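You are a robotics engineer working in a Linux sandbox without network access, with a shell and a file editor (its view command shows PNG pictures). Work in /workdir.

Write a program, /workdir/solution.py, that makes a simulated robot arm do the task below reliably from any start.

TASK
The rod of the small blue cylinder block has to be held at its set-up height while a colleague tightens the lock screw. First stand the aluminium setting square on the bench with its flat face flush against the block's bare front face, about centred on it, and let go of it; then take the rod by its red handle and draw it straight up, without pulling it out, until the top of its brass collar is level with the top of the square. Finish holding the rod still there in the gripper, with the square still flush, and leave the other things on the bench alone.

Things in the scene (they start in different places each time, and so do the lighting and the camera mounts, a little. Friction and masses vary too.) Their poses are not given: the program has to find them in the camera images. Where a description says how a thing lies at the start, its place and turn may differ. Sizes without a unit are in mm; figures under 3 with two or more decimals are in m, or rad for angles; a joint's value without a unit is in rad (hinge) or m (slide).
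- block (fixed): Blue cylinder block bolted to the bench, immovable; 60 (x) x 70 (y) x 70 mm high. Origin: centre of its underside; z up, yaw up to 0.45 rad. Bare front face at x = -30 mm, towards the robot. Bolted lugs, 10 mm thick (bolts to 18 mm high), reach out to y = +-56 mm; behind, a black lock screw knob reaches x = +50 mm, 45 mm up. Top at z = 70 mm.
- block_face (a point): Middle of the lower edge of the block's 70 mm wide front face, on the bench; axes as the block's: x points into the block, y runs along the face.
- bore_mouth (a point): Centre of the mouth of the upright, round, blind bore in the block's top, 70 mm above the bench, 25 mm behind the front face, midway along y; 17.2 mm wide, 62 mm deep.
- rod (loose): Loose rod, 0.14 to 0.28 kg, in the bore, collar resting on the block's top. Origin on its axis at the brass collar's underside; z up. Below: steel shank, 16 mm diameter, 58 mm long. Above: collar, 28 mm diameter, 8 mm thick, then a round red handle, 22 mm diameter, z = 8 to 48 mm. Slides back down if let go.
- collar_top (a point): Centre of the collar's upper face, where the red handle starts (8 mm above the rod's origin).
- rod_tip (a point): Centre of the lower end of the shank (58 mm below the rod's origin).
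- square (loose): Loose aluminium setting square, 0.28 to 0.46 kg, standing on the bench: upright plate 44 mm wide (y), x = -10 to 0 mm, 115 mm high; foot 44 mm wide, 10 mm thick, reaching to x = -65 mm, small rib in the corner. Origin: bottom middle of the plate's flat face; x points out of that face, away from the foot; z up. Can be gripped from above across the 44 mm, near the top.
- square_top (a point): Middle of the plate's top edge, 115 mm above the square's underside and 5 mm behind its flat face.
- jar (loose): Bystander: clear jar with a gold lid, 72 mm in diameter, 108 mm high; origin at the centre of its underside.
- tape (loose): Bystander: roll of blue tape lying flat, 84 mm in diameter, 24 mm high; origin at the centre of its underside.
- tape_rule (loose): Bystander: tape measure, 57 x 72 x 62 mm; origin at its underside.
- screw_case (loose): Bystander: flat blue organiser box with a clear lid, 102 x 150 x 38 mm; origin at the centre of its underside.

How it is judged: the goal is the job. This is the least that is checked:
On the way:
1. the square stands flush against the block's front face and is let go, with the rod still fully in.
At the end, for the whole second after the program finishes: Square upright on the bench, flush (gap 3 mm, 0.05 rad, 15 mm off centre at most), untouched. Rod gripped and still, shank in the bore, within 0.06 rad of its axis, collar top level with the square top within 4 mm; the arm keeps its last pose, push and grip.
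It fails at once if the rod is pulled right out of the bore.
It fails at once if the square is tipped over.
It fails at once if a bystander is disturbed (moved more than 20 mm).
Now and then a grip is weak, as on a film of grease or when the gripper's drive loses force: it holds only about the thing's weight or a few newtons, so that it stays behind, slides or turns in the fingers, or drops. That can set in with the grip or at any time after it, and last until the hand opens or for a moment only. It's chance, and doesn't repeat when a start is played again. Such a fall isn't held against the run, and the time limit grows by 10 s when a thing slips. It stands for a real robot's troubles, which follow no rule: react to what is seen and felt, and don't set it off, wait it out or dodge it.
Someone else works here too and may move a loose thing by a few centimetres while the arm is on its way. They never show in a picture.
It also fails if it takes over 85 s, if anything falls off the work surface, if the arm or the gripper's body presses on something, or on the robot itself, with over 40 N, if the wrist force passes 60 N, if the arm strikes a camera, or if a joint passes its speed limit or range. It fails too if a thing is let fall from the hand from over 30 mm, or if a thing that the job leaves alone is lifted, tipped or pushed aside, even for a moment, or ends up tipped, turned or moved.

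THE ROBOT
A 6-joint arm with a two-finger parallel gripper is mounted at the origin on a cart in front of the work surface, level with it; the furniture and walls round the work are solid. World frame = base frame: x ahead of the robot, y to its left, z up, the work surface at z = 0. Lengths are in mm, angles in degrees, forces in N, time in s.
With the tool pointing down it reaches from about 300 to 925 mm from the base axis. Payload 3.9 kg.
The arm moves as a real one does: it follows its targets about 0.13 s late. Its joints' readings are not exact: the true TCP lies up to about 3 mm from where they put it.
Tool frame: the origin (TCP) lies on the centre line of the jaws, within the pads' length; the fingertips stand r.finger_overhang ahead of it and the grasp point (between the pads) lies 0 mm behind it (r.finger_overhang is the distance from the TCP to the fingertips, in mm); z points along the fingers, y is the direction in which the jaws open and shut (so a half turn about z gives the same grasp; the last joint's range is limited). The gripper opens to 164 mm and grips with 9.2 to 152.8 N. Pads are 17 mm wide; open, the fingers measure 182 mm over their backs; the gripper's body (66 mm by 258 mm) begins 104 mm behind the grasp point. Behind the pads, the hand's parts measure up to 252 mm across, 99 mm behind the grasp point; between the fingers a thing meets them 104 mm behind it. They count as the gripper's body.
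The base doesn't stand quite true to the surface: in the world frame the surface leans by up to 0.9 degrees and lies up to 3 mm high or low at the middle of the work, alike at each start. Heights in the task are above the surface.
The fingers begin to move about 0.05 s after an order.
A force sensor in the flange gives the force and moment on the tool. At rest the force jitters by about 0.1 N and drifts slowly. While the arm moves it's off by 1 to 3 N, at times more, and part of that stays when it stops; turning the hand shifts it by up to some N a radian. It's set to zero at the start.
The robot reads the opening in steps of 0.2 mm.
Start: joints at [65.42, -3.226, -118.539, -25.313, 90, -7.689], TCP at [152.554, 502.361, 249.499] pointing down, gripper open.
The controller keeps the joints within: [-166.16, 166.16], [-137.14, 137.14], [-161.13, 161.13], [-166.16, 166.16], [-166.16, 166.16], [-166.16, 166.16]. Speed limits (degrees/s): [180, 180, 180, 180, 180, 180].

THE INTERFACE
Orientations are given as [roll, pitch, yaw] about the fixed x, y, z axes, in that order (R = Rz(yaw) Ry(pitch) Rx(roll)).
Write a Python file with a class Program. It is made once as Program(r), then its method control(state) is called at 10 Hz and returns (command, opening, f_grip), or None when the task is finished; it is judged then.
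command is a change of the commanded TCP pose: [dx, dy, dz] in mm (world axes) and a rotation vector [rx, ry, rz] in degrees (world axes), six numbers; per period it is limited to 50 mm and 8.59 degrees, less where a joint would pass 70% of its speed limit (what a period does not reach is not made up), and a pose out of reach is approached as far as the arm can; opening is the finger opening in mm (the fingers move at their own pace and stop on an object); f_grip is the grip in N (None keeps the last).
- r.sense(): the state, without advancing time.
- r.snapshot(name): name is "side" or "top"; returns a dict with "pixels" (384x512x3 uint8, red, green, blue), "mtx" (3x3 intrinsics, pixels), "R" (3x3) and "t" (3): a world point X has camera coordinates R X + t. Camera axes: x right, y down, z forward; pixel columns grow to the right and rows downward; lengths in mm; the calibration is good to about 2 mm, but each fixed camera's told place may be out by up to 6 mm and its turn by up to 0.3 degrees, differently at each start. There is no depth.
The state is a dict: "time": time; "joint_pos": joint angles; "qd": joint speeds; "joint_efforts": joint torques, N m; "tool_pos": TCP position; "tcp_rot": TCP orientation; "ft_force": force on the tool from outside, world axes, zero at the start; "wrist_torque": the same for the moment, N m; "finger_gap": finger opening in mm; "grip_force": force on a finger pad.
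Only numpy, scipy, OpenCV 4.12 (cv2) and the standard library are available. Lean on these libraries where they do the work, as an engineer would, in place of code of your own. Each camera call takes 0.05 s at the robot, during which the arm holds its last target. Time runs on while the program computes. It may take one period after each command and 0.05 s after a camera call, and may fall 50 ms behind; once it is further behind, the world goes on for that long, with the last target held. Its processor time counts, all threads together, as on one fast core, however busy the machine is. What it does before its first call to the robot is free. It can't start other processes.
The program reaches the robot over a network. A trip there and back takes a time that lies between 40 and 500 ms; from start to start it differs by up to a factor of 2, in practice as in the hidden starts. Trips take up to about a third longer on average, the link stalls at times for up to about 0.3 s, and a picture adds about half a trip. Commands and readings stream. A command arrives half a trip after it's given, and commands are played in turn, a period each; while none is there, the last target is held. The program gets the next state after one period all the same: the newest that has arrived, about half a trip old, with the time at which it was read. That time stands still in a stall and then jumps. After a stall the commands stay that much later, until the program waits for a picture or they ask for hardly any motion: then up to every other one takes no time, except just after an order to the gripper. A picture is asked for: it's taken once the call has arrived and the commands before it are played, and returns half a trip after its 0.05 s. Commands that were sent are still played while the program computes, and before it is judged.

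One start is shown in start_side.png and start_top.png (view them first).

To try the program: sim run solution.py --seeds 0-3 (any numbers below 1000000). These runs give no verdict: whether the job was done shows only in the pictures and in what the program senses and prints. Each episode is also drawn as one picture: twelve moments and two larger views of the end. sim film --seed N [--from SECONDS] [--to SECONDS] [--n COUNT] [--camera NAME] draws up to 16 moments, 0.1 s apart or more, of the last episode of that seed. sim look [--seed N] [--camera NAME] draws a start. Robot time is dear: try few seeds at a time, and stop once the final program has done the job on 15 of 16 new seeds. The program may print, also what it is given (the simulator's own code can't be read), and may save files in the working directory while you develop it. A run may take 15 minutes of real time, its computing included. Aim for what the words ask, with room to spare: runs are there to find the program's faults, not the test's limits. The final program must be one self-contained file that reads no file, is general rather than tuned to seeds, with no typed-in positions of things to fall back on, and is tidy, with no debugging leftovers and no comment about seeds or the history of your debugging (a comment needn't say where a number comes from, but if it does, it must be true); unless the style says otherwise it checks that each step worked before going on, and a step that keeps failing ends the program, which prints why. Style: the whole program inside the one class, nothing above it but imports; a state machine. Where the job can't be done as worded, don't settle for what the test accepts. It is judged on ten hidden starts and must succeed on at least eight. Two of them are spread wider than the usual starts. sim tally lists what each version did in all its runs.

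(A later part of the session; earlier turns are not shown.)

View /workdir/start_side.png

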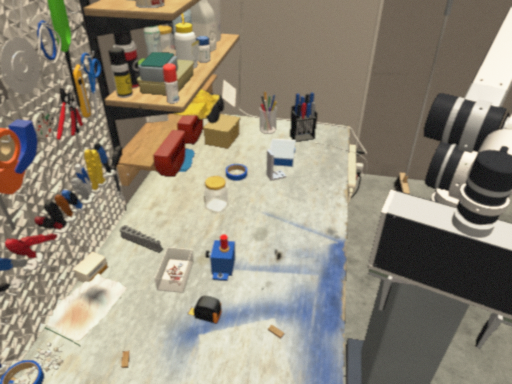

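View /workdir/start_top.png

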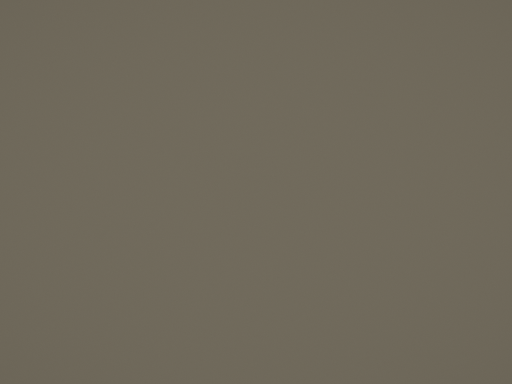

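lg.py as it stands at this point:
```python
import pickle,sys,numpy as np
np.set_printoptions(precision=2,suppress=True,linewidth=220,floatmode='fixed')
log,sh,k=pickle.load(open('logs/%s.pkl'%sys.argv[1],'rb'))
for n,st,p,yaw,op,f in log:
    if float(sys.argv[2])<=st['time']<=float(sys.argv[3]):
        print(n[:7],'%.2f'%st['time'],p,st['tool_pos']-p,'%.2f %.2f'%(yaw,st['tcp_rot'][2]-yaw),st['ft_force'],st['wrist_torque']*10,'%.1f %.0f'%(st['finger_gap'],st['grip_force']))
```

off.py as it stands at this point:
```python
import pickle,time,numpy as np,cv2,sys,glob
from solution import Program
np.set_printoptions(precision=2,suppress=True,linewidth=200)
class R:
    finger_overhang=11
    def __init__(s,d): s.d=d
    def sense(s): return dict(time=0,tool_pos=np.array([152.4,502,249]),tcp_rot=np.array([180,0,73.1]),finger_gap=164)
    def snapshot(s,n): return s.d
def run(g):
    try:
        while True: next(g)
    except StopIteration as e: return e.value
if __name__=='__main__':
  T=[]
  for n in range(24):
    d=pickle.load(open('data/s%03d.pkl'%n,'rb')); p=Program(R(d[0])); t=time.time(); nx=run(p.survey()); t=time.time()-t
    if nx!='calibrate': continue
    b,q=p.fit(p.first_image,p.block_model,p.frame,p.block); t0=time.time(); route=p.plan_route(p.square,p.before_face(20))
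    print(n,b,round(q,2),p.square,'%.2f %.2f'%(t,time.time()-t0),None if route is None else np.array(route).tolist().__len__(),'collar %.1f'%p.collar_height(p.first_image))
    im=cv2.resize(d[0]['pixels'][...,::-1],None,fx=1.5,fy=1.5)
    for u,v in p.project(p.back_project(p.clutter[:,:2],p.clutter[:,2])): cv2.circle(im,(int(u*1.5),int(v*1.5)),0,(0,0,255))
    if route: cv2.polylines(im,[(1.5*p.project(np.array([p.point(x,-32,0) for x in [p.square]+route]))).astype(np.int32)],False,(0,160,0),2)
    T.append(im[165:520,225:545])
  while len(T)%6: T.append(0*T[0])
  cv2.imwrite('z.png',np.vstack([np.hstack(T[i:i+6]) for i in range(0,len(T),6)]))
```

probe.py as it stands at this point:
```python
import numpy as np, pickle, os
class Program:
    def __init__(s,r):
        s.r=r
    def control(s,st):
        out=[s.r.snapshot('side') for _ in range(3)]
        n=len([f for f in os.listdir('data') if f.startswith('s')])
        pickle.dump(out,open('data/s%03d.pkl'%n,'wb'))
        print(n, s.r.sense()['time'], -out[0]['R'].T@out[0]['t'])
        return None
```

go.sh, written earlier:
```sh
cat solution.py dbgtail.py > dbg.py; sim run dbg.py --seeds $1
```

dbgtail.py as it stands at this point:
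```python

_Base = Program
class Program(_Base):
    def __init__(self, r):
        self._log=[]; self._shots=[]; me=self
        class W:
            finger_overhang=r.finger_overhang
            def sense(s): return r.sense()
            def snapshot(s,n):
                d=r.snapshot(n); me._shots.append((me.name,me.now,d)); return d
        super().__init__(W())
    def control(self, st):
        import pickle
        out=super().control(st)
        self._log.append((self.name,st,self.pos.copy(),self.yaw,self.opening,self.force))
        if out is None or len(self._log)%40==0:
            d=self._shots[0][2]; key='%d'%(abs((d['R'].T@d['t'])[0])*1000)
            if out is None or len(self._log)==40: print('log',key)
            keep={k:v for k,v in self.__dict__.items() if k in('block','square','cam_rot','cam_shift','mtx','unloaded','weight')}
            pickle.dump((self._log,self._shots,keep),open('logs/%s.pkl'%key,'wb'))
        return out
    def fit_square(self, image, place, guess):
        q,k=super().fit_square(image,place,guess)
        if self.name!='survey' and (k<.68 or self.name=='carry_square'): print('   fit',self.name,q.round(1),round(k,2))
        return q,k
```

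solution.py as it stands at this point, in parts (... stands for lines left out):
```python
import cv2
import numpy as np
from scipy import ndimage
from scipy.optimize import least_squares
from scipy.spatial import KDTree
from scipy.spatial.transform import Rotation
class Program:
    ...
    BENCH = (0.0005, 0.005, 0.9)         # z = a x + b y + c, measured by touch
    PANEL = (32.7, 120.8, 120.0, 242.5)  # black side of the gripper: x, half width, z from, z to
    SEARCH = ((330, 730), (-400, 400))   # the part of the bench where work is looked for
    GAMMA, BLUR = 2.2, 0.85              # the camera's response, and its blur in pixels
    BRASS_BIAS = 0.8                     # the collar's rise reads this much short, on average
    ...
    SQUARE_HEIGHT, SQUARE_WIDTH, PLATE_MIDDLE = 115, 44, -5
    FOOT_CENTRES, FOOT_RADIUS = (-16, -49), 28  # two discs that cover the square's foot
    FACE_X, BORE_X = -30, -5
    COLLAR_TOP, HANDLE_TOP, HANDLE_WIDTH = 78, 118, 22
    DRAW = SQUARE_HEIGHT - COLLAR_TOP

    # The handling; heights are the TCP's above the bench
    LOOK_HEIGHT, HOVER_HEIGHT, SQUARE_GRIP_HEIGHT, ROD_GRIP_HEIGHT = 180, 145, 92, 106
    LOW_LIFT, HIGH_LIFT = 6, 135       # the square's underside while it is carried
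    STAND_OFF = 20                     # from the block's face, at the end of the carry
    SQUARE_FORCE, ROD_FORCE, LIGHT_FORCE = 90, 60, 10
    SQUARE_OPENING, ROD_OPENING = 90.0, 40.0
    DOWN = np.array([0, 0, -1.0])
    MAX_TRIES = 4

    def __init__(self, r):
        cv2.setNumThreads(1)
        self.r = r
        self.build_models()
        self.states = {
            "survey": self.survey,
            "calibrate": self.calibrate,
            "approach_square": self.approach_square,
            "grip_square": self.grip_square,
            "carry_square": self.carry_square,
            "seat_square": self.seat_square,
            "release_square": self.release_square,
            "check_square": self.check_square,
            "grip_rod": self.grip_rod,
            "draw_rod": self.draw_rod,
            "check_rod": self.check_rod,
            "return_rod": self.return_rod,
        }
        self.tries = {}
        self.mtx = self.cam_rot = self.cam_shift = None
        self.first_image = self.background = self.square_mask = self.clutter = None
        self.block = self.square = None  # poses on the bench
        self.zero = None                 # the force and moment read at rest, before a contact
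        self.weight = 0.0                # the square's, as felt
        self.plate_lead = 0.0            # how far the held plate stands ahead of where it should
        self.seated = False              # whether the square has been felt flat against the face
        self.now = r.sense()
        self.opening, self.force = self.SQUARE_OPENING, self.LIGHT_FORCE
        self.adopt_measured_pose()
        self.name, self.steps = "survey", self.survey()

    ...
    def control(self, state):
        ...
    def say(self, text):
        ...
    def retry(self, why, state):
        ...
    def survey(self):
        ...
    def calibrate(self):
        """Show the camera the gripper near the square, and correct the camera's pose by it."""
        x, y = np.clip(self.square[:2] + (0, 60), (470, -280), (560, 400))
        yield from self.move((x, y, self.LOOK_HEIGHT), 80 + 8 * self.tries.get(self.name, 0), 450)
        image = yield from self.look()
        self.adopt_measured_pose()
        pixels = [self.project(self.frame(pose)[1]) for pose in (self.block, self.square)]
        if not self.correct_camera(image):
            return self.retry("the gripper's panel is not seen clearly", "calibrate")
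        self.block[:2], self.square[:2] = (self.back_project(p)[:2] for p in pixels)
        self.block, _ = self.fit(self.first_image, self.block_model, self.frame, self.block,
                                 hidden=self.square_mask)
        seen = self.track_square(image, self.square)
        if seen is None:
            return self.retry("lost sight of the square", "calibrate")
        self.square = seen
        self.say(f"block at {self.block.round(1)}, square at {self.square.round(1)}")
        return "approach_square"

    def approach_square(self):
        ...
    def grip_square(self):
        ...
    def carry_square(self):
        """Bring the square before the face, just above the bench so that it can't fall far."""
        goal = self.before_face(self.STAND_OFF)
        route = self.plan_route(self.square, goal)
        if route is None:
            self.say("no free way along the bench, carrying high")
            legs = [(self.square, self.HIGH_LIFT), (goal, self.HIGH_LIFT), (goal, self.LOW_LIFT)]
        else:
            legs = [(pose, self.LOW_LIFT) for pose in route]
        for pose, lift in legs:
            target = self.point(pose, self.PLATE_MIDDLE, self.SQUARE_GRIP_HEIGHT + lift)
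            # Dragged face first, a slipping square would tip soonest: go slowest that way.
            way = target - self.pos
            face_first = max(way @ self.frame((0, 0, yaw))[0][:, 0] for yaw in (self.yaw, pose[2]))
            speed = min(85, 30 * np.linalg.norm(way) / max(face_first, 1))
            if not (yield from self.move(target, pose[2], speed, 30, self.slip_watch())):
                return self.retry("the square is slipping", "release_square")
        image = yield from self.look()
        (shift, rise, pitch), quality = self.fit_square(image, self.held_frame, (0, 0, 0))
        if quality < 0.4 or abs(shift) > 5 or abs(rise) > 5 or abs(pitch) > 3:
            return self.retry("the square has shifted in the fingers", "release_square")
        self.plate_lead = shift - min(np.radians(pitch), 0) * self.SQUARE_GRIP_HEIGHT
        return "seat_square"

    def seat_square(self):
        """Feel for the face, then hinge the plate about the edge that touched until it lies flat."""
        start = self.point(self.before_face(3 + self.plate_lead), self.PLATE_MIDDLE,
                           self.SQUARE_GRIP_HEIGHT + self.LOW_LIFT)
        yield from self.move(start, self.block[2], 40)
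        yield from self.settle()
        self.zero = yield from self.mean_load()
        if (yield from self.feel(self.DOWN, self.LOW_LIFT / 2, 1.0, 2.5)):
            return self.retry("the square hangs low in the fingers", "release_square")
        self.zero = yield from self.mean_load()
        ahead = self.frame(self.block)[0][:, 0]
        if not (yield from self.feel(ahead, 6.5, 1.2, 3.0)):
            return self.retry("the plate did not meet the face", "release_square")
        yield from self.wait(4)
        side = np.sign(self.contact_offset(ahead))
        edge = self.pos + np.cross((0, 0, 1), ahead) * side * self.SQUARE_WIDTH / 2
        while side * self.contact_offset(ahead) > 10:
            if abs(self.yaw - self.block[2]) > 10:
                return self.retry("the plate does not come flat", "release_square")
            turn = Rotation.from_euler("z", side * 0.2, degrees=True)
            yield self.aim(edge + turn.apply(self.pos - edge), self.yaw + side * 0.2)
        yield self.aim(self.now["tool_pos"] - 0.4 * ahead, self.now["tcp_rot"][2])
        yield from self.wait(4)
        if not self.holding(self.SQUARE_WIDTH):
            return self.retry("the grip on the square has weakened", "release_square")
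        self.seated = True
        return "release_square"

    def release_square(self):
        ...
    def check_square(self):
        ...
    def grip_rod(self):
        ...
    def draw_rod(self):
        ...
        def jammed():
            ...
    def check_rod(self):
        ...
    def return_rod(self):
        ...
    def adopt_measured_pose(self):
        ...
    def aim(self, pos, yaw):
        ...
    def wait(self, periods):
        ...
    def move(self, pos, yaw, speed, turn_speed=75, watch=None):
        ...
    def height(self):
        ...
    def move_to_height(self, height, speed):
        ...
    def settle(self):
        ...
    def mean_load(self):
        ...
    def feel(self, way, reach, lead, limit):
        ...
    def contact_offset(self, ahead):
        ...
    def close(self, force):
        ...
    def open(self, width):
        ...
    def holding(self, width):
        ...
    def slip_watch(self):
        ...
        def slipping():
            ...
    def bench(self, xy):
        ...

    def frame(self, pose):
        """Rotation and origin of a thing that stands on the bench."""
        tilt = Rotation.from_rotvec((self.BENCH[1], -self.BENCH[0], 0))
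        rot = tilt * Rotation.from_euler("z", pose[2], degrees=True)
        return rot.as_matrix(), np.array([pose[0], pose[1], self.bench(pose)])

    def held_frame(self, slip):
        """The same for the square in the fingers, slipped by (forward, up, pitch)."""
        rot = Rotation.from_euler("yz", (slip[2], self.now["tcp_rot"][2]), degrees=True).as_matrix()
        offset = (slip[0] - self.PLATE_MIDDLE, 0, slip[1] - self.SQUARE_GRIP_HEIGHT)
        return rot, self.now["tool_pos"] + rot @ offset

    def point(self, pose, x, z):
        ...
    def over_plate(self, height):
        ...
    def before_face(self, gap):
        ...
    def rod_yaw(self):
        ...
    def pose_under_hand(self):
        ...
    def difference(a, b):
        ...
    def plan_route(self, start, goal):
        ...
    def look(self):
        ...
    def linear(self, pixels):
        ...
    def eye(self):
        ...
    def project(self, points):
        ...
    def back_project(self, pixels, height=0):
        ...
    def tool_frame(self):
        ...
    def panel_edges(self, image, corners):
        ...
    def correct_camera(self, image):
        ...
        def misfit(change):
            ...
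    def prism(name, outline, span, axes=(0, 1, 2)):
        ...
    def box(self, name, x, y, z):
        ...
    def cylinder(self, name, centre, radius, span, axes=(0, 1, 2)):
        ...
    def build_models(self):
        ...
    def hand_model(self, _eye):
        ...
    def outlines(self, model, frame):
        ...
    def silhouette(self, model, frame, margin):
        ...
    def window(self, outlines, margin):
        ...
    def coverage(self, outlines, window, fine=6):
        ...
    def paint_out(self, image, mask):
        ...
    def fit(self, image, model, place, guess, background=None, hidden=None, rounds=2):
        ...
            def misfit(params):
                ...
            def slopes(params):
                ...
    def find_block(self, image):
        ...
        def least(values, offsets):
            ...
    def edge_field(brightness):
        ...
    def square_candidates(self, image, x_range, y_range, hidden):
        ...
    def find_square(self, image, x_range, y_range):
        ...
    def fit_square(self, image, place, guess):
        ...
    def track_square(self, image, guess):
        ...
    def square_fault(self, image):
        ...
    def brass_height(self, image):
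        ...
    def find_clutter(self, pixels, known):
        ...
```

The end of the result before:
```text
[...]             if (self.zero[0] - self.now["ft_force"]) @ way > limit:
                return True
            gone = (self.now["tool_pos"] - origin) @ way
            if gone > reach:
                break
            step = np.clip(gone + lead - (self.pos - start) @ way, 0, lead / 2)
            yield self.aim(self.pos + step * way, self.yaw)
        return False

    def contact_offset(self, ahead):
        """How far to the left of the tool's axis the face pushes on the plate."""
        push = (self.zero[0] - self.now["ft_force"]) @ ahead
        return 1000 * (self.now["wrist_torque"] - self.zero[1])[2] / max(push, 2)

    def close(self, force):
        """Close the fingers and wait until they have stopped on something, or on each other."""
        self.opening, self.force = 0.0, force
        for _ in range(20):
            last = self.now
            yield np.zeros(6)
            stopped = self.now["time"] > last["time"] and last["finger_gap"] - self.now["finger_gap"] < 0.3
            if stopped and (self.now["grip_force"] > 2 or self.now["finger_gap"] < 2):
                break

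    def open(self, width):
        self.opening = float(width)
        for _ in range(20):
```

```bash
cd /workdir; python3 lg.py 381653 35.5 39 | cut -c1-160 | awk 'NR%2'; cat > t10.py <<'E'
exec(open('t4.py').read().split("runs=[")[0])
runs=[pickle.load(open(f,'rb'))[1][1:] for f in sorted(glob.glob('data/p3_*'))]
g=np.array([32.7,120.8,120,242.5]); sp=np.array([.2,.2,.2,4,4,4])
def back(d,uv,c,z=60):
    return least_squares(lambda x:(proj(d,np.r_[x,z][None],c)-uv)[0],[500,0]).x
def cal(ds,w=.3): 
    Es=[edges(d,g) for d in ds]
    return least_squares(lambda c:np.concatenate([resid(d,E,g,c) for d,E in zip(ds,Es)]+[c/sp*w]),np.zeros(6),loss='soft_l1',f_scale=.3).x
for r in runs:
    C=cal(r); print('all',C)
    for idx in ([0],[1],[2],[3],[1,2],[0,3]):
        c=cal([r[i] for i in idx]); print(idx,c,[back(r[0],proj(r[0],np.array([X]),C),c)-X[:2] for X in ([430,-200,60.],[550,250,60.])])
log,sh,k=pickle.load(open('logs/381653.pkl','rb')); n,st,d=[x for x in sh if x[0]=='calibrate'][0]
d=dict(d,st=st); c=cal([d]); E=edges(d,g); print(c,resid(d,E,g,c).reshape(4,-1))
E
python3 t10.py
```

```text
grip_ro 35.56 [ 417.17 -173.61  106.24] [ 0.03 -0.09  2.80] 25.26 0.01 [-0.21  1.22  0.17] [ 0.26 -0.11  0.28] 39.9 0
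grip_ro 35.77 [ 417.17 -173.61  106.24] [ 0.07 -0.05  0.19] 25.26 0.02 [-0.74  1.82  0.48] [ 0.40 -0.02  0.39] 39.9 0
grip_ro 35.97 [ 417.17 -173.61  106.24] [ 0.11 -0.07  0.12] 25.26 0.02 [-0.31  1.87  0.55] [ 0.30 -0.04  0.45] 39.9 0
grip_ro 36.16 [ 417.17 -173.61  106.24] [ 0.05 -0.08  0.05] 25.26 0.00 [-0.49  1.56  0.23] [0.34 0.01 0.32] 39.9 0
grip_ro 36.37 [ 417.17 -173.61  106.24] [ 0.04 -0.02  0.01] 25.26 0.00 [-0.46  1.41  0.10] [ 0.29 -0.04  0.41] 36.7 0
grip_ro 36.57 [ 417.17 -173.61  106.24] [ 0.10 -2.06  0.80] 25.26 -0.01 [ 11.01 -14.99  -8.84] [-43.45 -31.11   1.29] 22.1 10
grip_ro 36.76 [ 417.17 -173.61  106.24] [ 0.10 -2.05  0.78] 25.26 -0.00 [ 11.13 -14.87  -8.79] [-43.44 -30.99   1.28] 22.1 10
grip_ro 36.96 [ 417.43 -174.17  106.24] [-0.18 -1.49  0.76] 25.26 -0.00 [ 11.15 -14.91  -8.94] [-43.49 -30.99   1.32] 22.1 10
grip_ro 37.17 [ 418.22 -175.83  106.24] [-1.00  0.19  0.74] 25.26 -0.01 [ 11.27 -15.05  -8.78] [-43.50 -30.84   1.26] 22.1 10
grip_ro 37.37 [ 418.22 -175.83  106.24] [-0.94  0.16  0.75] 25.26 -0.01 [ 11.05 -14.67  -8.76] [-43.36 -30.38   1.29] 22.1 10
grip_ro 37.57 [ 418.22 -175.83  106.24] [-0.34 -0.14  0.54] 25.26 -0.04 [ 2.11 -4.23  1.45] [-14.67  -6.56   0.59] 21.7 10
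grip_ro 37.76 [ 418.22 -175.83  106.24] [-0.05 -0.21  0.24] 25.26 0.00 [ 0.02 -2.40  4.51] [-9.63 -1.63  0.45] 21.7 10
grip_ro 37.97 [ 418.22 -175.83  106.24] [ 0.09 -0.19  0.21] 25.26 0.00 [-0.81 -1.69  5.86] [-9.18  0.08  0.73] 21.7 10
grip_ro 38.17 [ 418.22 -175.83  106.24] [ 0.11 -0.26  0.24] 25.26 -0.01 [-0.32 -1.46  6.15] [-8.57  0.22  0.64] 21.7 10
draw_ro 38.37 [ 418.21 -175.84  108.09] [ 0.08 -0.30 -1.61] 25.26 -0.02 [-1.61 -2.26  6.23] [-11.22   3.00   0.56] 21.0 60
draw_ro 38.57 [ 418.21 -175.86  112.41] [ 0.09 -0.28 -5.92] 25.26 -0.01 [-1.67 -2.29  6.55] [-11.07   2.99   0.75] 21.0 60
draw_ro 38.76 [ 418.21 -175.90  119.19] [  0.05  -0.23 -12.62] 25.26 -0.02 [ 0.45 -4.36  2.20] [-17.57  -3.86   0.66] 21.0 60
draw_ro 38.97 [ 418.21 -175.93  126.59] [ -0.37  -0.11 -17.92] 25.26 -0.03 [ 3.91 -6.34 -3.28] [-22.97 -12.66   0.46] 21.0 60
all [-0.07 -0.17 -0.26 -4.38 -3.47  0.46]
[0] [-0.04 -0.14 -0.19 -4.98 -3.18 -0.21] [array([0.4 , 0.14]), array([-0.23,  0.03])]
[1] [ 0.03 -0.16 -0.2  -4.66 -1.77 -1.36] [array([0.36, 1.05]), array([-0.13, -0.18])]
[2] [ 0.04 -0.16 -0.3  -4.5  -1.45  3.13] [array([-0.37,  1.35]), array([0.03, 0.88])]
[3] [ 0.01 -0.23 -0.23 -3.47 -1.99  0.41] [array([-0.44,  0.7 ]), array([-0.25,  0.14])]
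[1, 2] [-0.07 -0.2  -0.27 -4.02 -3.65  0.24] [array([-0.17,  0.02]), array([-0.04,  0.  ])]
[0, 3] [-0.05 -0.18 -0.25 -4.34 -3.26 -0.09] [array([-0.08,  0.13]), array([-0.15, -0.09])]
all [-0.25  0.05 -0.25 -2.14  2.16 -3.67]
[0] [-0.2  -0.05 -0.17 -0.85  2.86 -4.15] [array([-1.05,  0.38]), array([-0.88,  0.18])]
[1] [-0.14 -0.08 -0.24  0.2   4.18 -4.77] [array([-1.01,  1.72]), array([-0.28,  0.26])]
[2] [-0.18 -0.01 -0.31 -0.42  3.74 -2.19] [array([-0.14,  1.08]), array([0.71, 0.51])]
[3] [-0.23 -0.04 -0.39  0.38  3.   -3.3 ] [array([-0.07,  0.72]), array([ 1.23, -0.01])]
[1, 2] [-0.28  0.01 -0.25 -1.31  1.6  -4.86] [array([-0.03, -0.32]), array([ 0.11, -0.32])]
[0, 3] [-0.26  0.04 -0.24 -2.25  2.08 -4.36] [array([-0.07, -0.09]), array([-0.17, -0.19])]
all [-0.    0.26 -0.17 -2.88  0.21  2.59]
[0] [ 0.    0.03 -0.2   0.67  0.41  2.85] [array([-2.43, -0.22]), array([-0.86, -0.11])]
[1] [ 0.04  0.07 -0.25  0.6   0.69  1.93] [array([-1.69,  1.23]), array([-0.2 ,  0.29])]
[2] [-0.    0.1  -0.18  0.83  0.08  3.06] [array([-0.54,  0.25]), array([0.5 , 0.45])]
[3] [-0.03  0.1  -0.19  0.85 -0.34  2.45] [array([-0.52, -0.38]), array([ 0.58, -0.03])]
[1, 2] [-0.04  0.23 -0.18 -2.26 -0.5   1.3 ] [array([-0.03, -0.28]), array([ 0.08, -0.33])]
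[0, 3] [-0.02  0.28 -0.16 -3.25  0.07  2.48] [array([ 0.21, -0.21]), array([ 0.05, -0.12])]
[-0.03  0.07 -0.2   1.46  0.45 -0.79] [[ 0.15  0.16 -0.04 -0.13  0.07 -0.12  0.09 -0.01 -0.   -0.2  -0.09  0.01]
 [-0.12  0.1   0.12  0.34 -0.05 -0.03 -0.11  0.01  0.13  0.04 -0.14 -0.12]
 [-0.03  0.07  0.08 -0.21 -0.11 -0.    0.2   0.01  0.01  0.02  0.03 -0.17]
 [ 0.07 -0.11 -0.09 -0.07  0.05  0.37  0.39  0.01  0.03 -0.16 -0.14 -0.02]]
```

```bash
cd /workdir; cat > t11.py <<'E'
from off import *
from scipy.spatial.transform import Rotation
from multiprocessing import Pool
def one(f):
    log,sh,k=pickle.load(open(f,'rb'))
    A=[x for x in sh if x[0]=='carry_square']; B=[x for x in sh if x[0]=='check_square']
    if not A or not B: return
    p=Program(R(sh[0][2])); p.say=lambda t:0; run(p.survey()); p.__dict__.update(k)
    def after(x): return next(s for n,s,*_ in log if s['time']>x[1]['time']+.2)
    p.now=after(A[0]); im=p.linear(A[0][2]['pixels'])
    q0,_=p.fit_square(im,p.held_frame,(0,0,0))
    def pl(q):
        r,o=p.held_frame((q[0],0,q[2])); return r,o+r[:,1]*q[1]
    q1,_=p.fit_square(im,pl,(0,0,0))
    rot,o=p.frame(p.block); g=p.before_face(0); p.now=B[0][1]
    q2,_=p.fit_square(p.linear(B[0][2]['pixels']),lambda q:p.frame((*(g[:2]+rot[:2,:2]@q[:2]),g[2]+q[2]*.02)),(0,0,0))
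    tcp=[s for n,s,*_ in log if n=='release_square' and s['finger_gap']<46 and s['time']<B[0][1]['time']][-1]['tool_pos']
    rod=[s for n,s,*_ in log if n=='check_rod']; rr=(rod[0]['tool_pos']-p.point(p.block,-5,143))@rot if rod else 0
    return f,p.block,q0,q1,'final',q2[:2],'tcp',(tcp-p.point(g,-5,92))@rot,'rod',rr
with Pool(4) as P:
    for o in P.map(one,sorted(glob.glob('logs/*')+glob.glob('old/*'))):
        if o: print(*o)
E
OMP_NUM_THREADS=1 python3 t11.py
```

```text
logs/381653.pkl [ 422.18 -172.45    7.26] [-0.99 -4.56 -0.36] [-0.21  5.98 -0.49] final [0.57 6.5 ] tcp [ 0.46  0.04 -0.18] rod [ 0.2  -1.95 -8.39]
old/374848.pkl [ 533.58 -230.3     3.49] [-0.14 -1.5   0.19] [-0.15  2.14  0.21] final [-0.21  0.63] tcp [ 1.53 -0.34  0.15] rod [ 0.1   0.07 -7.16]
old/376609.pkl [587.67 -78.73 -14.92] [-1.67 -1.98 -1.07] [-2.31  2.32 -0.88] final [-1.42  2.77] tcp [ 1.62 -0.05 -0.18] rod [-0.31  0.06 -6.48]
old/377874.pkl [523.15 232.24  -7.4 ] [ 2.02  0.72 -0.06] [ 2.13 -0.63 -0.17] final [-0.89 -0.25] tcp [-1.61  0.33 -0.04] rod [-0.16  0.08 -5.48]
old/380493.pkl [463.38 253.01 -25.21] [ 2.2  -1.02 -0.51] [ 1.65  0.68 -0.72] final [-0.87  0.4 ] tcp [-2.92 -0.14  0.88] rod [-0.06  0.05 -7.66]
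old/382786.pkl [610.16  87.81 -22.75] [1.26 1.75 0.47] [ 1.89 -1.69  0.09] final [-0.95 -0.4 ] tcp [-1.14  0.25 -0.16] rod [-0.17  0.09 -8.54]
old/385283.pkl [553.08 148.57  -7.26] [-2.58  0.07 -1.24] [-2.24  0.13 -0.95] final [-0.67 -0.68] tcp [ 1.85 -0.17  0.12] rod [-0.22  0.09 -5.75]
old/389834.pkl [556.68  95.54 -18.59] [1.16 1.04 1.11] [ 1.16 -1.18  0.77] final [-0.7   0.42] tcp [-0.32  0.46  1.64] rod [-0.03  0.08 -6.74]
old/392820.pkl [ 525.43 -221.72   22.62] [-0.53 -1.9   0.14] [ 0.09  2.34 -0.07] final [-1.63  3.19] tcp [0.92 0.38 3.35] rod [ 0.    0.78 -5.59]
old/392962.pkl [507.8  -35.15  13.61] [-0.02 -1.95 -0.22] [ 0.29  2.01 -0.33] final [-0.54  2.93] tcp [ 0.15 -0.1  -0.15] rod [-0.19 -0.47 -9.99]
old/397897.pkl [570.56 218.31 -21.96] [-0.37  1.18 -1.21] [-0.73 -1.19 -1.98] final [-1.26 -0.59] tcp [-2.01  1.05  3.79] rod [ -1.06   0.46 -11.3 ]
old/398296.pkl [ 534.49 -202.69  -17.24] [-1.09 -2.52 -1.16] [-1.88  2.7  -0.91] final [-1.7   2.79] tcp [0.68 0.11 0.  ] rod [ -1.06   0.09 -13.43]
old/402848.pkl [478.36 -93.27 -13.09] [-0.18 -2.82  0.09] [-1.15  3.39 -0.08] final [-0.99  2.81] tcp [ 0.75  0.04 -0.02] rod [-0.09  0.12 -6.36]
old/402908.pkl [447.93 318.45  13.77] [ 0.94  2.27 -1.36] [ 0.17 -1.91 -1.45] final [ 0.06 -1.81] tcp [-1.07 -0.03  0.06] rod [-0.12  0.11 -9.92]
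old/404773.pkl [ 431.85 -250.68  -10.98] [-0.59 -2.76  0.12] [-1.2   4.2   0.26] final [-0.9   2.42] tcp [2.54 0.2  0.69] rod [-0.99  0.29 -8.67]
old/408072.pkl [619.9  -92.69  18.4 ] [-2.05 -1.49 -0.33] [-1.65  1.88 -0.35] final [-0.15  0.75] tcp [ 1.91 -0.29 -0.06] rod [-0.   0.2 -5. ]
old/409603.pkl [636.3  -95.1   -8.25] [-0.36 -2.25 -0.64] [-1.09  2.7  -0.64] final [-0.67  2.24] tcp [ 1.05 -0.15  0.04] rod [ 0.11  0.25 -4.74]
old/409731.pkl [664.62 232.03 -24.37] [ 0.59  0.43 -0.68] [ 0.47 -0.63 -1.15] final [-0.52 -0.12] tcp [-0.89  0.49  0.27] rod [ -0.15   0.18 -10.34]
```

```bash
cd /workdir; python3 - <<'E'
t=open('solution.py').read()
def rep(a,b):
    global t
    assert a in t,a
    t=t.replace(a,b)
rep("""        image = yield from self.look()
        (shift, rise, pitch), quality = self.fit_square(image, self.held_frame, (0, 0, 0))
        if quality < 0.4 or abs(shift) > 5 or abs(rise) > 5 or abs(pitch) > 3:
            return self.retry("the square has shifted in the fingers", "release_square")
        self.plate_lead = shift - min(np.radians(pitch), 0) * self.SQUARE_GRIP_HEIGHT
        return "seat_square"
""","""        return "inspect_hold"

    def inspect_hold(self):
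        \"\"\"See how the square sits in the fingers, now that it is beside the block.\"\"\"
        (ahead, aside, pitch), quality = self.fit_square((yield from self.look()), self.held_frame, (0, 0, 0))
        if quality < 0.4 or abs(ahead) > 6 or abs(aside) > 10 or abs(pitch) > 3:
            return self.retry("the square has shifted in the fingers", "release_square")
        self.plate_lead = ahead - min(np.radians(pitch), 0) * self.SQUARE_GRIP_HEIGHT
        # The jaws centre the plate, so what it is seen to lie aside is the camera's error here.
        error = aside * self.frame(self.block)[0][:, 1]
        self.cam_shift = self.cam_shift + self.cam_rot @ error
        self.block[:2] -= error[:2]
        return "seat_square"
""")
rep("""            "seat_square": self""","""            "inspect_hold": self.inspect_hold,
            "seat_square": self""")
a=t.index("    def held_frame"); b=t.index("    def point")
t=t[:a]+'''    def held_frame(self, offset):
        """The same for the square in the fingers, off its nominal place by (ahead, aside, pitch)."""
        rot = Rotation.from_euler("yz", (offset[2], self.now["tcp_rot"][2]), degrees=True).as_matrix()
        origin = (offset[0] - self.PLATE_MIDDLE, offset[1], -self.SQUARE_GRIP_HEIGHT)
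        return rot, self.now["tool_pos"] + rot @ origin

'''+t[b:]
rep("before_face(3 + self","before_face(3.5 + self"); rep("ahead, 6.5, 1.2","ahead, 7.5, 1.2"); rep("90.0, 40.0","90.0, 44.0")
open('solution.py','w').write(t)
E
sed -i "s/self.name=='carry_square'/self.name=='inspect_hold'/" dbgtail.py; mv logs/* old; sh go.sh 22 | grep -v -e printed -e drawn -e log;  sh go.sh 100-106 | grep -v -e printed -e drawn
```

```text
seed 22: ran (40.98 s, 1.3 s of it while the program computed)
  peaks (forces smoothed over 0.04 s; joint_speed as a share of its limit): {'wrist_N': 9.67, 'joint_speed': 0.34}
      4.5 s calibrate: block at [ 422.2 -172.5    7.2], square at [643.2 177.1  23. ]
       fit inspect_hold [ 0.1  6.3 -0.3] 0.77
     32.3 s check_square: the square is flush: gap -0.8 mm, -0.6 mm off centre, skew 2.0 deg
     38.5 s check_rod: the square is flush: gap -0.7 mm, -0.6 mm off centre, skew 2.1 deg
     39.4 s check_rod: the collar is seen +0.3 mm from level
     39.4 s done: the rod is held level with the square
1 run
seed 100: ran (41.32 s, 1.36 s of it while the program computed)
  peaks (forces smoothed over 0.04 s; joint_speed as a share of its limit): {'wrist_N': 8.81, 'joint_speed': 0.35}
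      5.1 s calibrate: block at [541.4 274.2 -24.2], square at [ 654.8 -128.1   29.5]
    log 382810
       fit inspect_hold [ 0.6  0.1 -0.9] 0.85
     33.1 s check_square: the square is flush: gap 0.8 mm, -0.4 mm off centre, skew 1.2 deg
     38.7 s check_rod: the square is flush: gap 0.8 mm, -0.3 mm off centre, skew 1.0 deg
     39.7 s check_rod: the collar is seen +1.1 mm from level
     39.7 s done: the rod is held level with the square
    log 382810
seed 101: ran (51.98 s, 1.15 s of it while the program computed)
  peaks (forces smoothed over 0.04 s; joint_speed as a share of its limit): {'wrist_N': 13.86, 'joint_speed': 0.38}
      4.3 s calibrate: block at [600.5 -57.    4.3], square at [585.1 132.8  -7.7]
    log 406083
       fit inspect_hold [ 1.8  2.4 -3.2] 0.78
     15.2 s inspect_hold: the square has shifted in the fingers
       fit inspect_hold [0.7 0.9 0.3] 0.81
     37.0 s check_square: the square is flush: gap 0.2 mm, 1.5 mm off centre, skew -1.6 deg
     42.1 s check_rod: the square is flush: gap 0.2 mm, 1.5 mm off centre, skew -1.7 deg
     43.0 s check_rod: the collar is seen -36.0 mm from level
     43.0 s check_rod: the rod has slipped
     49.6 s check_rod: the square is flush: gap 0.3 mm, 1.5 mm off centre, skew -1.6 deg
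     50.4 s check_rod: the collar is seen +0.2 mm from level
     50.4 s done: the rod is held level with the square
    log 406083
seed 102: ran (37.88 s, 1.48 s of it while the program computed)
  peaks (forces smoothed over 0.04 s; joint_speed as a share of its limit): {'wrist_N': 11.38, 'joint_speed': 0.42}; upsets: ['square was moved 26 mm at 3.7 s']
       fit calibrate [ 500.9 -256.2    2.1] 0.07
       fit calibrate [ 472.1 -262.4  -14.7] 0.65
       fit calibrate [ 397.4 -584.    83.3] -0.21
       fit calibrate [ 502.1 -521.3    3.8] -2.61
       fit calibrate [ 568.1 -459.5   14.7] -0.23
      4.9 s calibrate: block at [612.5 107.8 -11.1], square at [ 472.1 -262.4  -14.7]
    log 411447
       fit approach_square [ 472.1 -262.6  -15.5] 0.63
       fit inspect_hold [ 0.4 -0.1 -0.1] 0.8
     30.4 s check_square: the square is flush: gap 0.5 mm, -0.3 mm off centre, skew 1.1 deg
     35.5 s check_rod: the square is flush: gap 0.5 mm, -0.3 mm off centre, skew 1.2 deg
     36.3 s check_rod: the collar is seen +1.1 mm from level
     36.3 s done: the rod is held level with the square
    log 411447
seed 103: ran (35.39 s, 2.25 s of it while the program computed)
  peaks (forces smoothed over 0.04 s; joint_speed as a share of its limit): {'wrist_N': 6.77, 'joint_speed': 0.35}; upsets: ['square was moved 18 mm at 3.8 s']
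       fit calibrate [444.7 179.6  95.1] -0.35
       fit calibrate [476.4 216.9  91.5] -3.02
       fit calibrate [492.9 -93.9  96. ] 0.0
      4.9 s calibrate: block at [ 513.4 -112.2   18.6], square at [491.7  18.1   6.9]
    log 396066
       fit inspect_hold [-0.1  3.7 -0.7] 0.83
     27.3 s check_square: the square is flush: gap 1.0 mm, -0.5 mm off centre, skew 0.2 deg
     33.1 s check_rod: the square is flush: gap 1.1 mm, -0.5 mm off centre, skew 0.3 deg
     33.9 s check_rod: the collar is seen +0.3 mm from level
     33.9 s done: the rod is held level with the square
    log 396066
seed 104: ran (38.23 s, 1.18 s of it while the program computed)
  peaks (forces smoothed over 0.04 s; joint_speed as a share of its limit): {'wrist_N': 12.07, 'joint_speed': 0.36}
      4.9 s calibrate: block at [692.1  82.7 -20.2], square at [ 559.2 -134.3   -3.7]
    log 403988
       fit inspect_hold [-0.  -0.4 -0.9] 0.82
     30.3 s check_square: the square is flush: gap 1.0 mm, -0.2 mm off centre, skew 1.2 deg
     35.7 s check_rod: the square is flush: gap 0.8 mm, -0.4 mm off centre, skew 1.4 deg
     36.6 s check_rod: the collar is seen +0.8 mm from level
     36.6 s done: the rod is held level with the square
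    log 403988
seed 105: ran (43.49 s, 2.66 s of it while the program computed)
  peaks (forces smoothed over 0.04 s; joint_speed as a share of its limit): {'wrist_N': 11.99, 'joint_speed': 0.38}; upsets: ['square was moved 29 mm at 5.0 s']
       fit calibrate [ 519.5 -139.5    4.8] 0.15
       fit calibrate [ 530.6 -107.3   24.2] 0.59
       fit calibrate [ 522.8 -155.2  -49.7] 0.42
       fit calibrate [ 520.4 -133.9  163.4] 0.41
      6.2 s calibrate: block at [ 5.471e+02  2.460e+02 -3.000e-01], square at [ 538.2 -129.9   11.3]
    log 395600
       fit inspect_hold [ 0.5 -0.8 -0.8] 0.82
     35.2 s check_square: the square is flush: gap 0.3 mm, 0.2 mm off centre, skew 1.8 deg
     40.9 s check_rod: the square is flush: gap 0.3 mm, 0.1 mm off centre, skew 1.9 deg
     41.9 s check_rod: the collar is seen +1.1 mm from level
     41.9 s done: the rod is held level with the square
    log 395600
seed 106: stopped at 7.88 s: the force at the wrist passed 60 N (7.88 s, 1.48 s of it while the program computed)
  peaks (forces smoothed over 0.04 s; joint_speed as a share of its limit): {'wrist_N': 64.06, 'joint_speed': 0.41}
      5.3 s calibrate: block at [ 621.7 -134.    -2.8], square at [ 561.2 -128.8  100.2]
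    log 399972
7 run
```

```bash
cd /workdir; cat > t12.py <<'E'
from off import *
log,sh,k=pickle.load(open('logs/%s.pkl'%sys.argv[1],'rb'))
class Q(Program):
    def square_candidates(s,*a):
        c=super().square_candidates(*a); print(np.array(c)); return c
    def fit_square(s,*a):
        r=super().fit_square(*a); print(r); return r
p=Q(R(sh[0][2])); run(p.survey())
cv2.imwrite('z.png',np.hstack([cv2.resize(x[2]['pixels'][110:330,170:340,::-1],None,fx=5,fy=5,interpolation=cv2.INTER_CUBIC) for x in sh[:2]]))
E
python3 t12.py 399972
```

View /workdir/z.png

```text
[[   0.48  542.89  344.69   96.  ]
 [   0.42  718.86   46.73  -24.  ]
 [   0.4   560.69 -133.2    96.  ]
 [   0.4   601.5  -103.31   96.  ]]
(array([544.12, 338.59, 108.68]), np.float64(0.631371603842399))
(array([715.82,  46.64, -25.51]), np.float64(0.8017841370909601))
(array([ 561.31, -129.54,   99.64]), np.float64(0.8375018478442752))
(array([600.37, -97.76,  98.41]), np.float64(0.6450421045762585))
```

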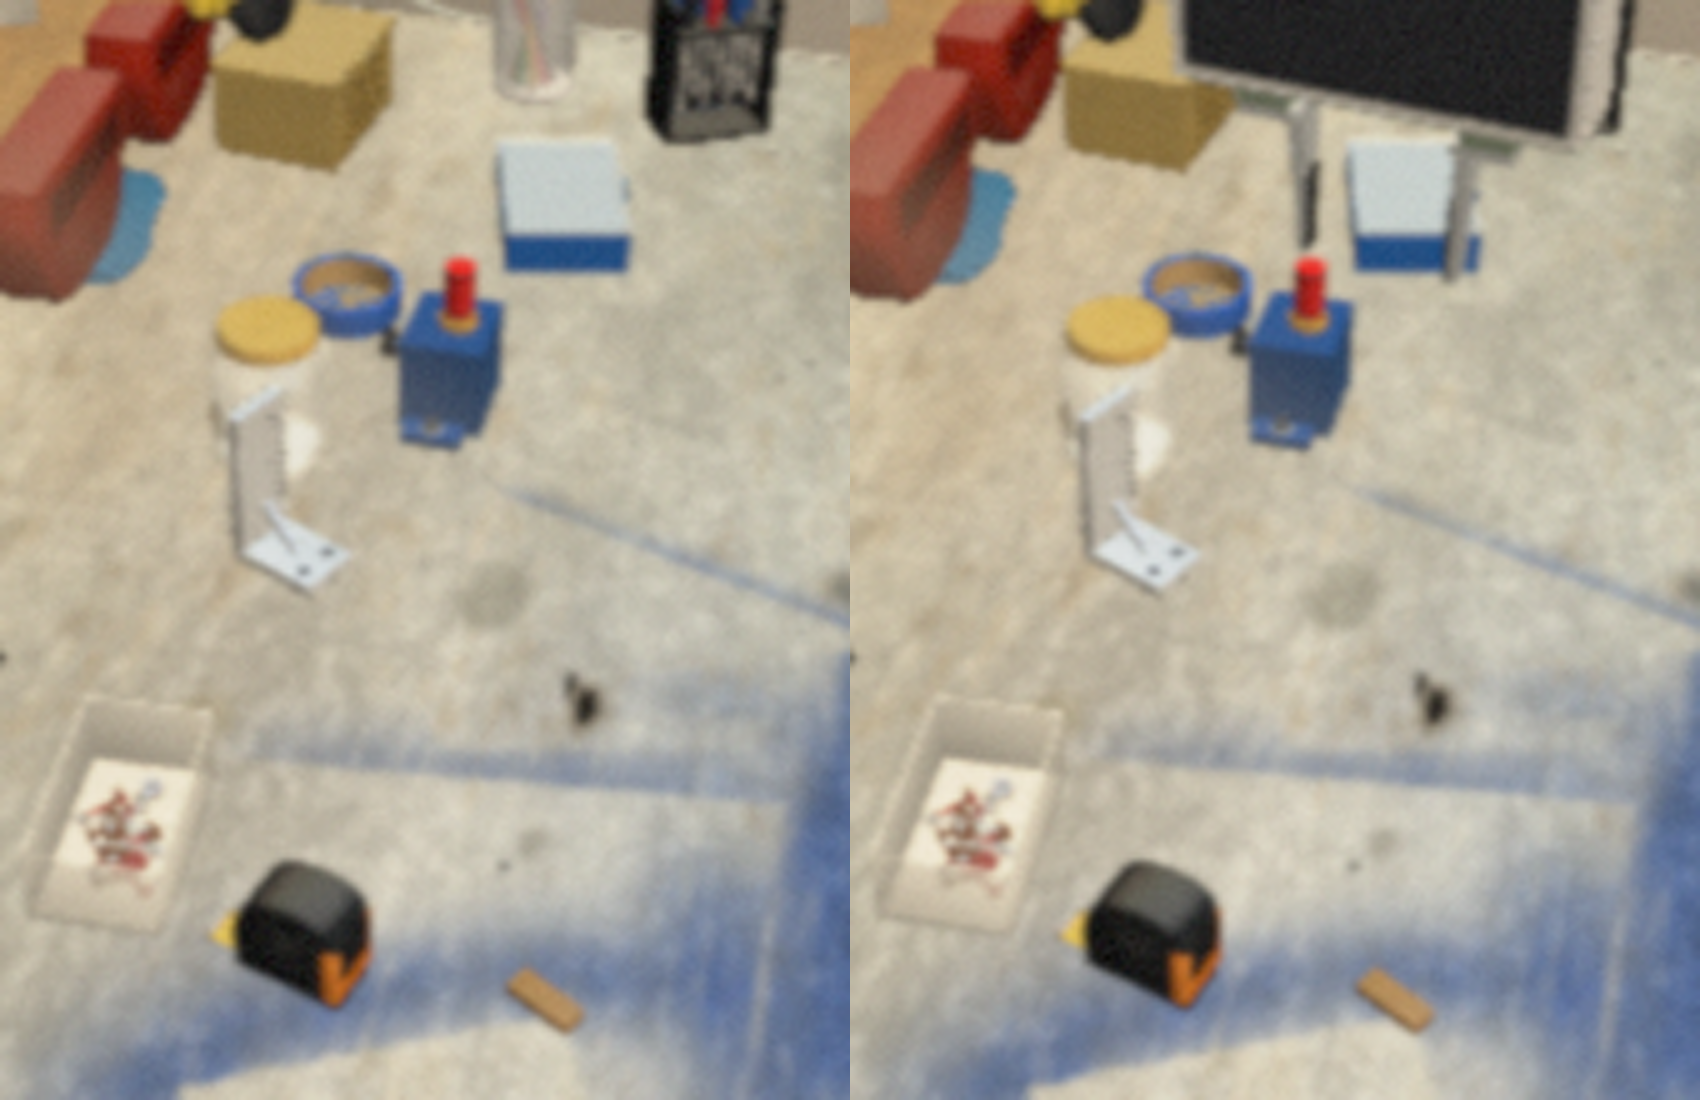

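```bash
cd /workdir; mkdir -p starts; cat > probe.py <<'E'
import numpy as np, pickle
class Program:
    def __init__(s,r): s.r=r
    def control(s,st):
        d=s.r.snapshot('side'); pickle.dump(d,open('starts/%d.pkl'%(abs((d['R'].T@d['t'])[0])*1000),'wb'))
E
sim run probe.py --seeds 200-299 | tail -1; python3 - <<'E'
import pickle,glob
for f in glob.glob('data/s*')+glob.glob('logs/*'):
    x=pickle.load(open(f,'rb')); d=x[0] if 'data' in f else x[1][0][2]
    pickle.dump(d,open('starts/%d.pkl'%(abs((d['R'].T@d['t'])[0])*1000),'wb'))
E
ls starts | wc -l
cat > t13.py <<'E'
from off import *
from multiprocessing import Pool
class Q(Program):
    SEARCH=((330,830),(-480,480))
    def say(s,t): pass
    def square_candidates(s,*a):
        s.c=super().square_candidates(*a); s.f=[]; return s.c
    def fit_square(s,*a):
        r=super().fit_square(*a); s.f.append(r); return r
def one(f):
    d=pickle.load(open(f,'rb')); p=Q(R(d)); run(p.survey())
    T=[]
    for pose in (p.square,p.block):
        u,v=p.project(p.point(pose,-20,50)).astype(int) if pose is not None else (256,200)
        im=cv2.resize(d['pixels'][v-28:v+28,u-20:u+20,::-1],None,fx=2,fy=2,interpolation=cv2.INTER_CUBIC); T.append(im)
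    im=np.hstack(T); cv2.putText(im,f[7:13],(0,10),0,.4,(0,0,255))
    return f,p.block,p.square,im
if __name__=='__main__':
  with Pool(4) as P: O=P.map(one,sorted(glob.glob('starts/*')))
  pickle.dump({o[0]:o[1:3] for o in O},open('found.pkl','wb'))
  T=[o[3] for o in O]
  while len(T)%12: T.append(T[0]*0)
  cv2.imwrite('z.png',np.vstack([np.hstack(T[i:i+12]) for i in range(0,len(T),12)]))
  for i in (1,2): A=np.array([o[i] for o in O if o[i] is not None]); print(len(A),np.percentile(A,[0,3,50,97,100],axis=0))
E
OMP_NUM_THREADS=1 python3 t13.py
```

View /workdir/z.png

```text
100 run
131
131 [[ 386.28 -306.53  -25.81]
 [ 418.26 -257.04  -25.07]
 [ 540.24   37.25   -5.09]
 [ 682.61  267.53   22.18]
 [ 703.41  313.89   24.78]]
130 [[ 382.49 -486.57  -46.17]
 [ 442.22 -265.83  -34.69]
 [ 563.     -4.02    3.04]
 [ 673.89  287.38   56.06]
 [ 715.79  335.42  103.18]]
```

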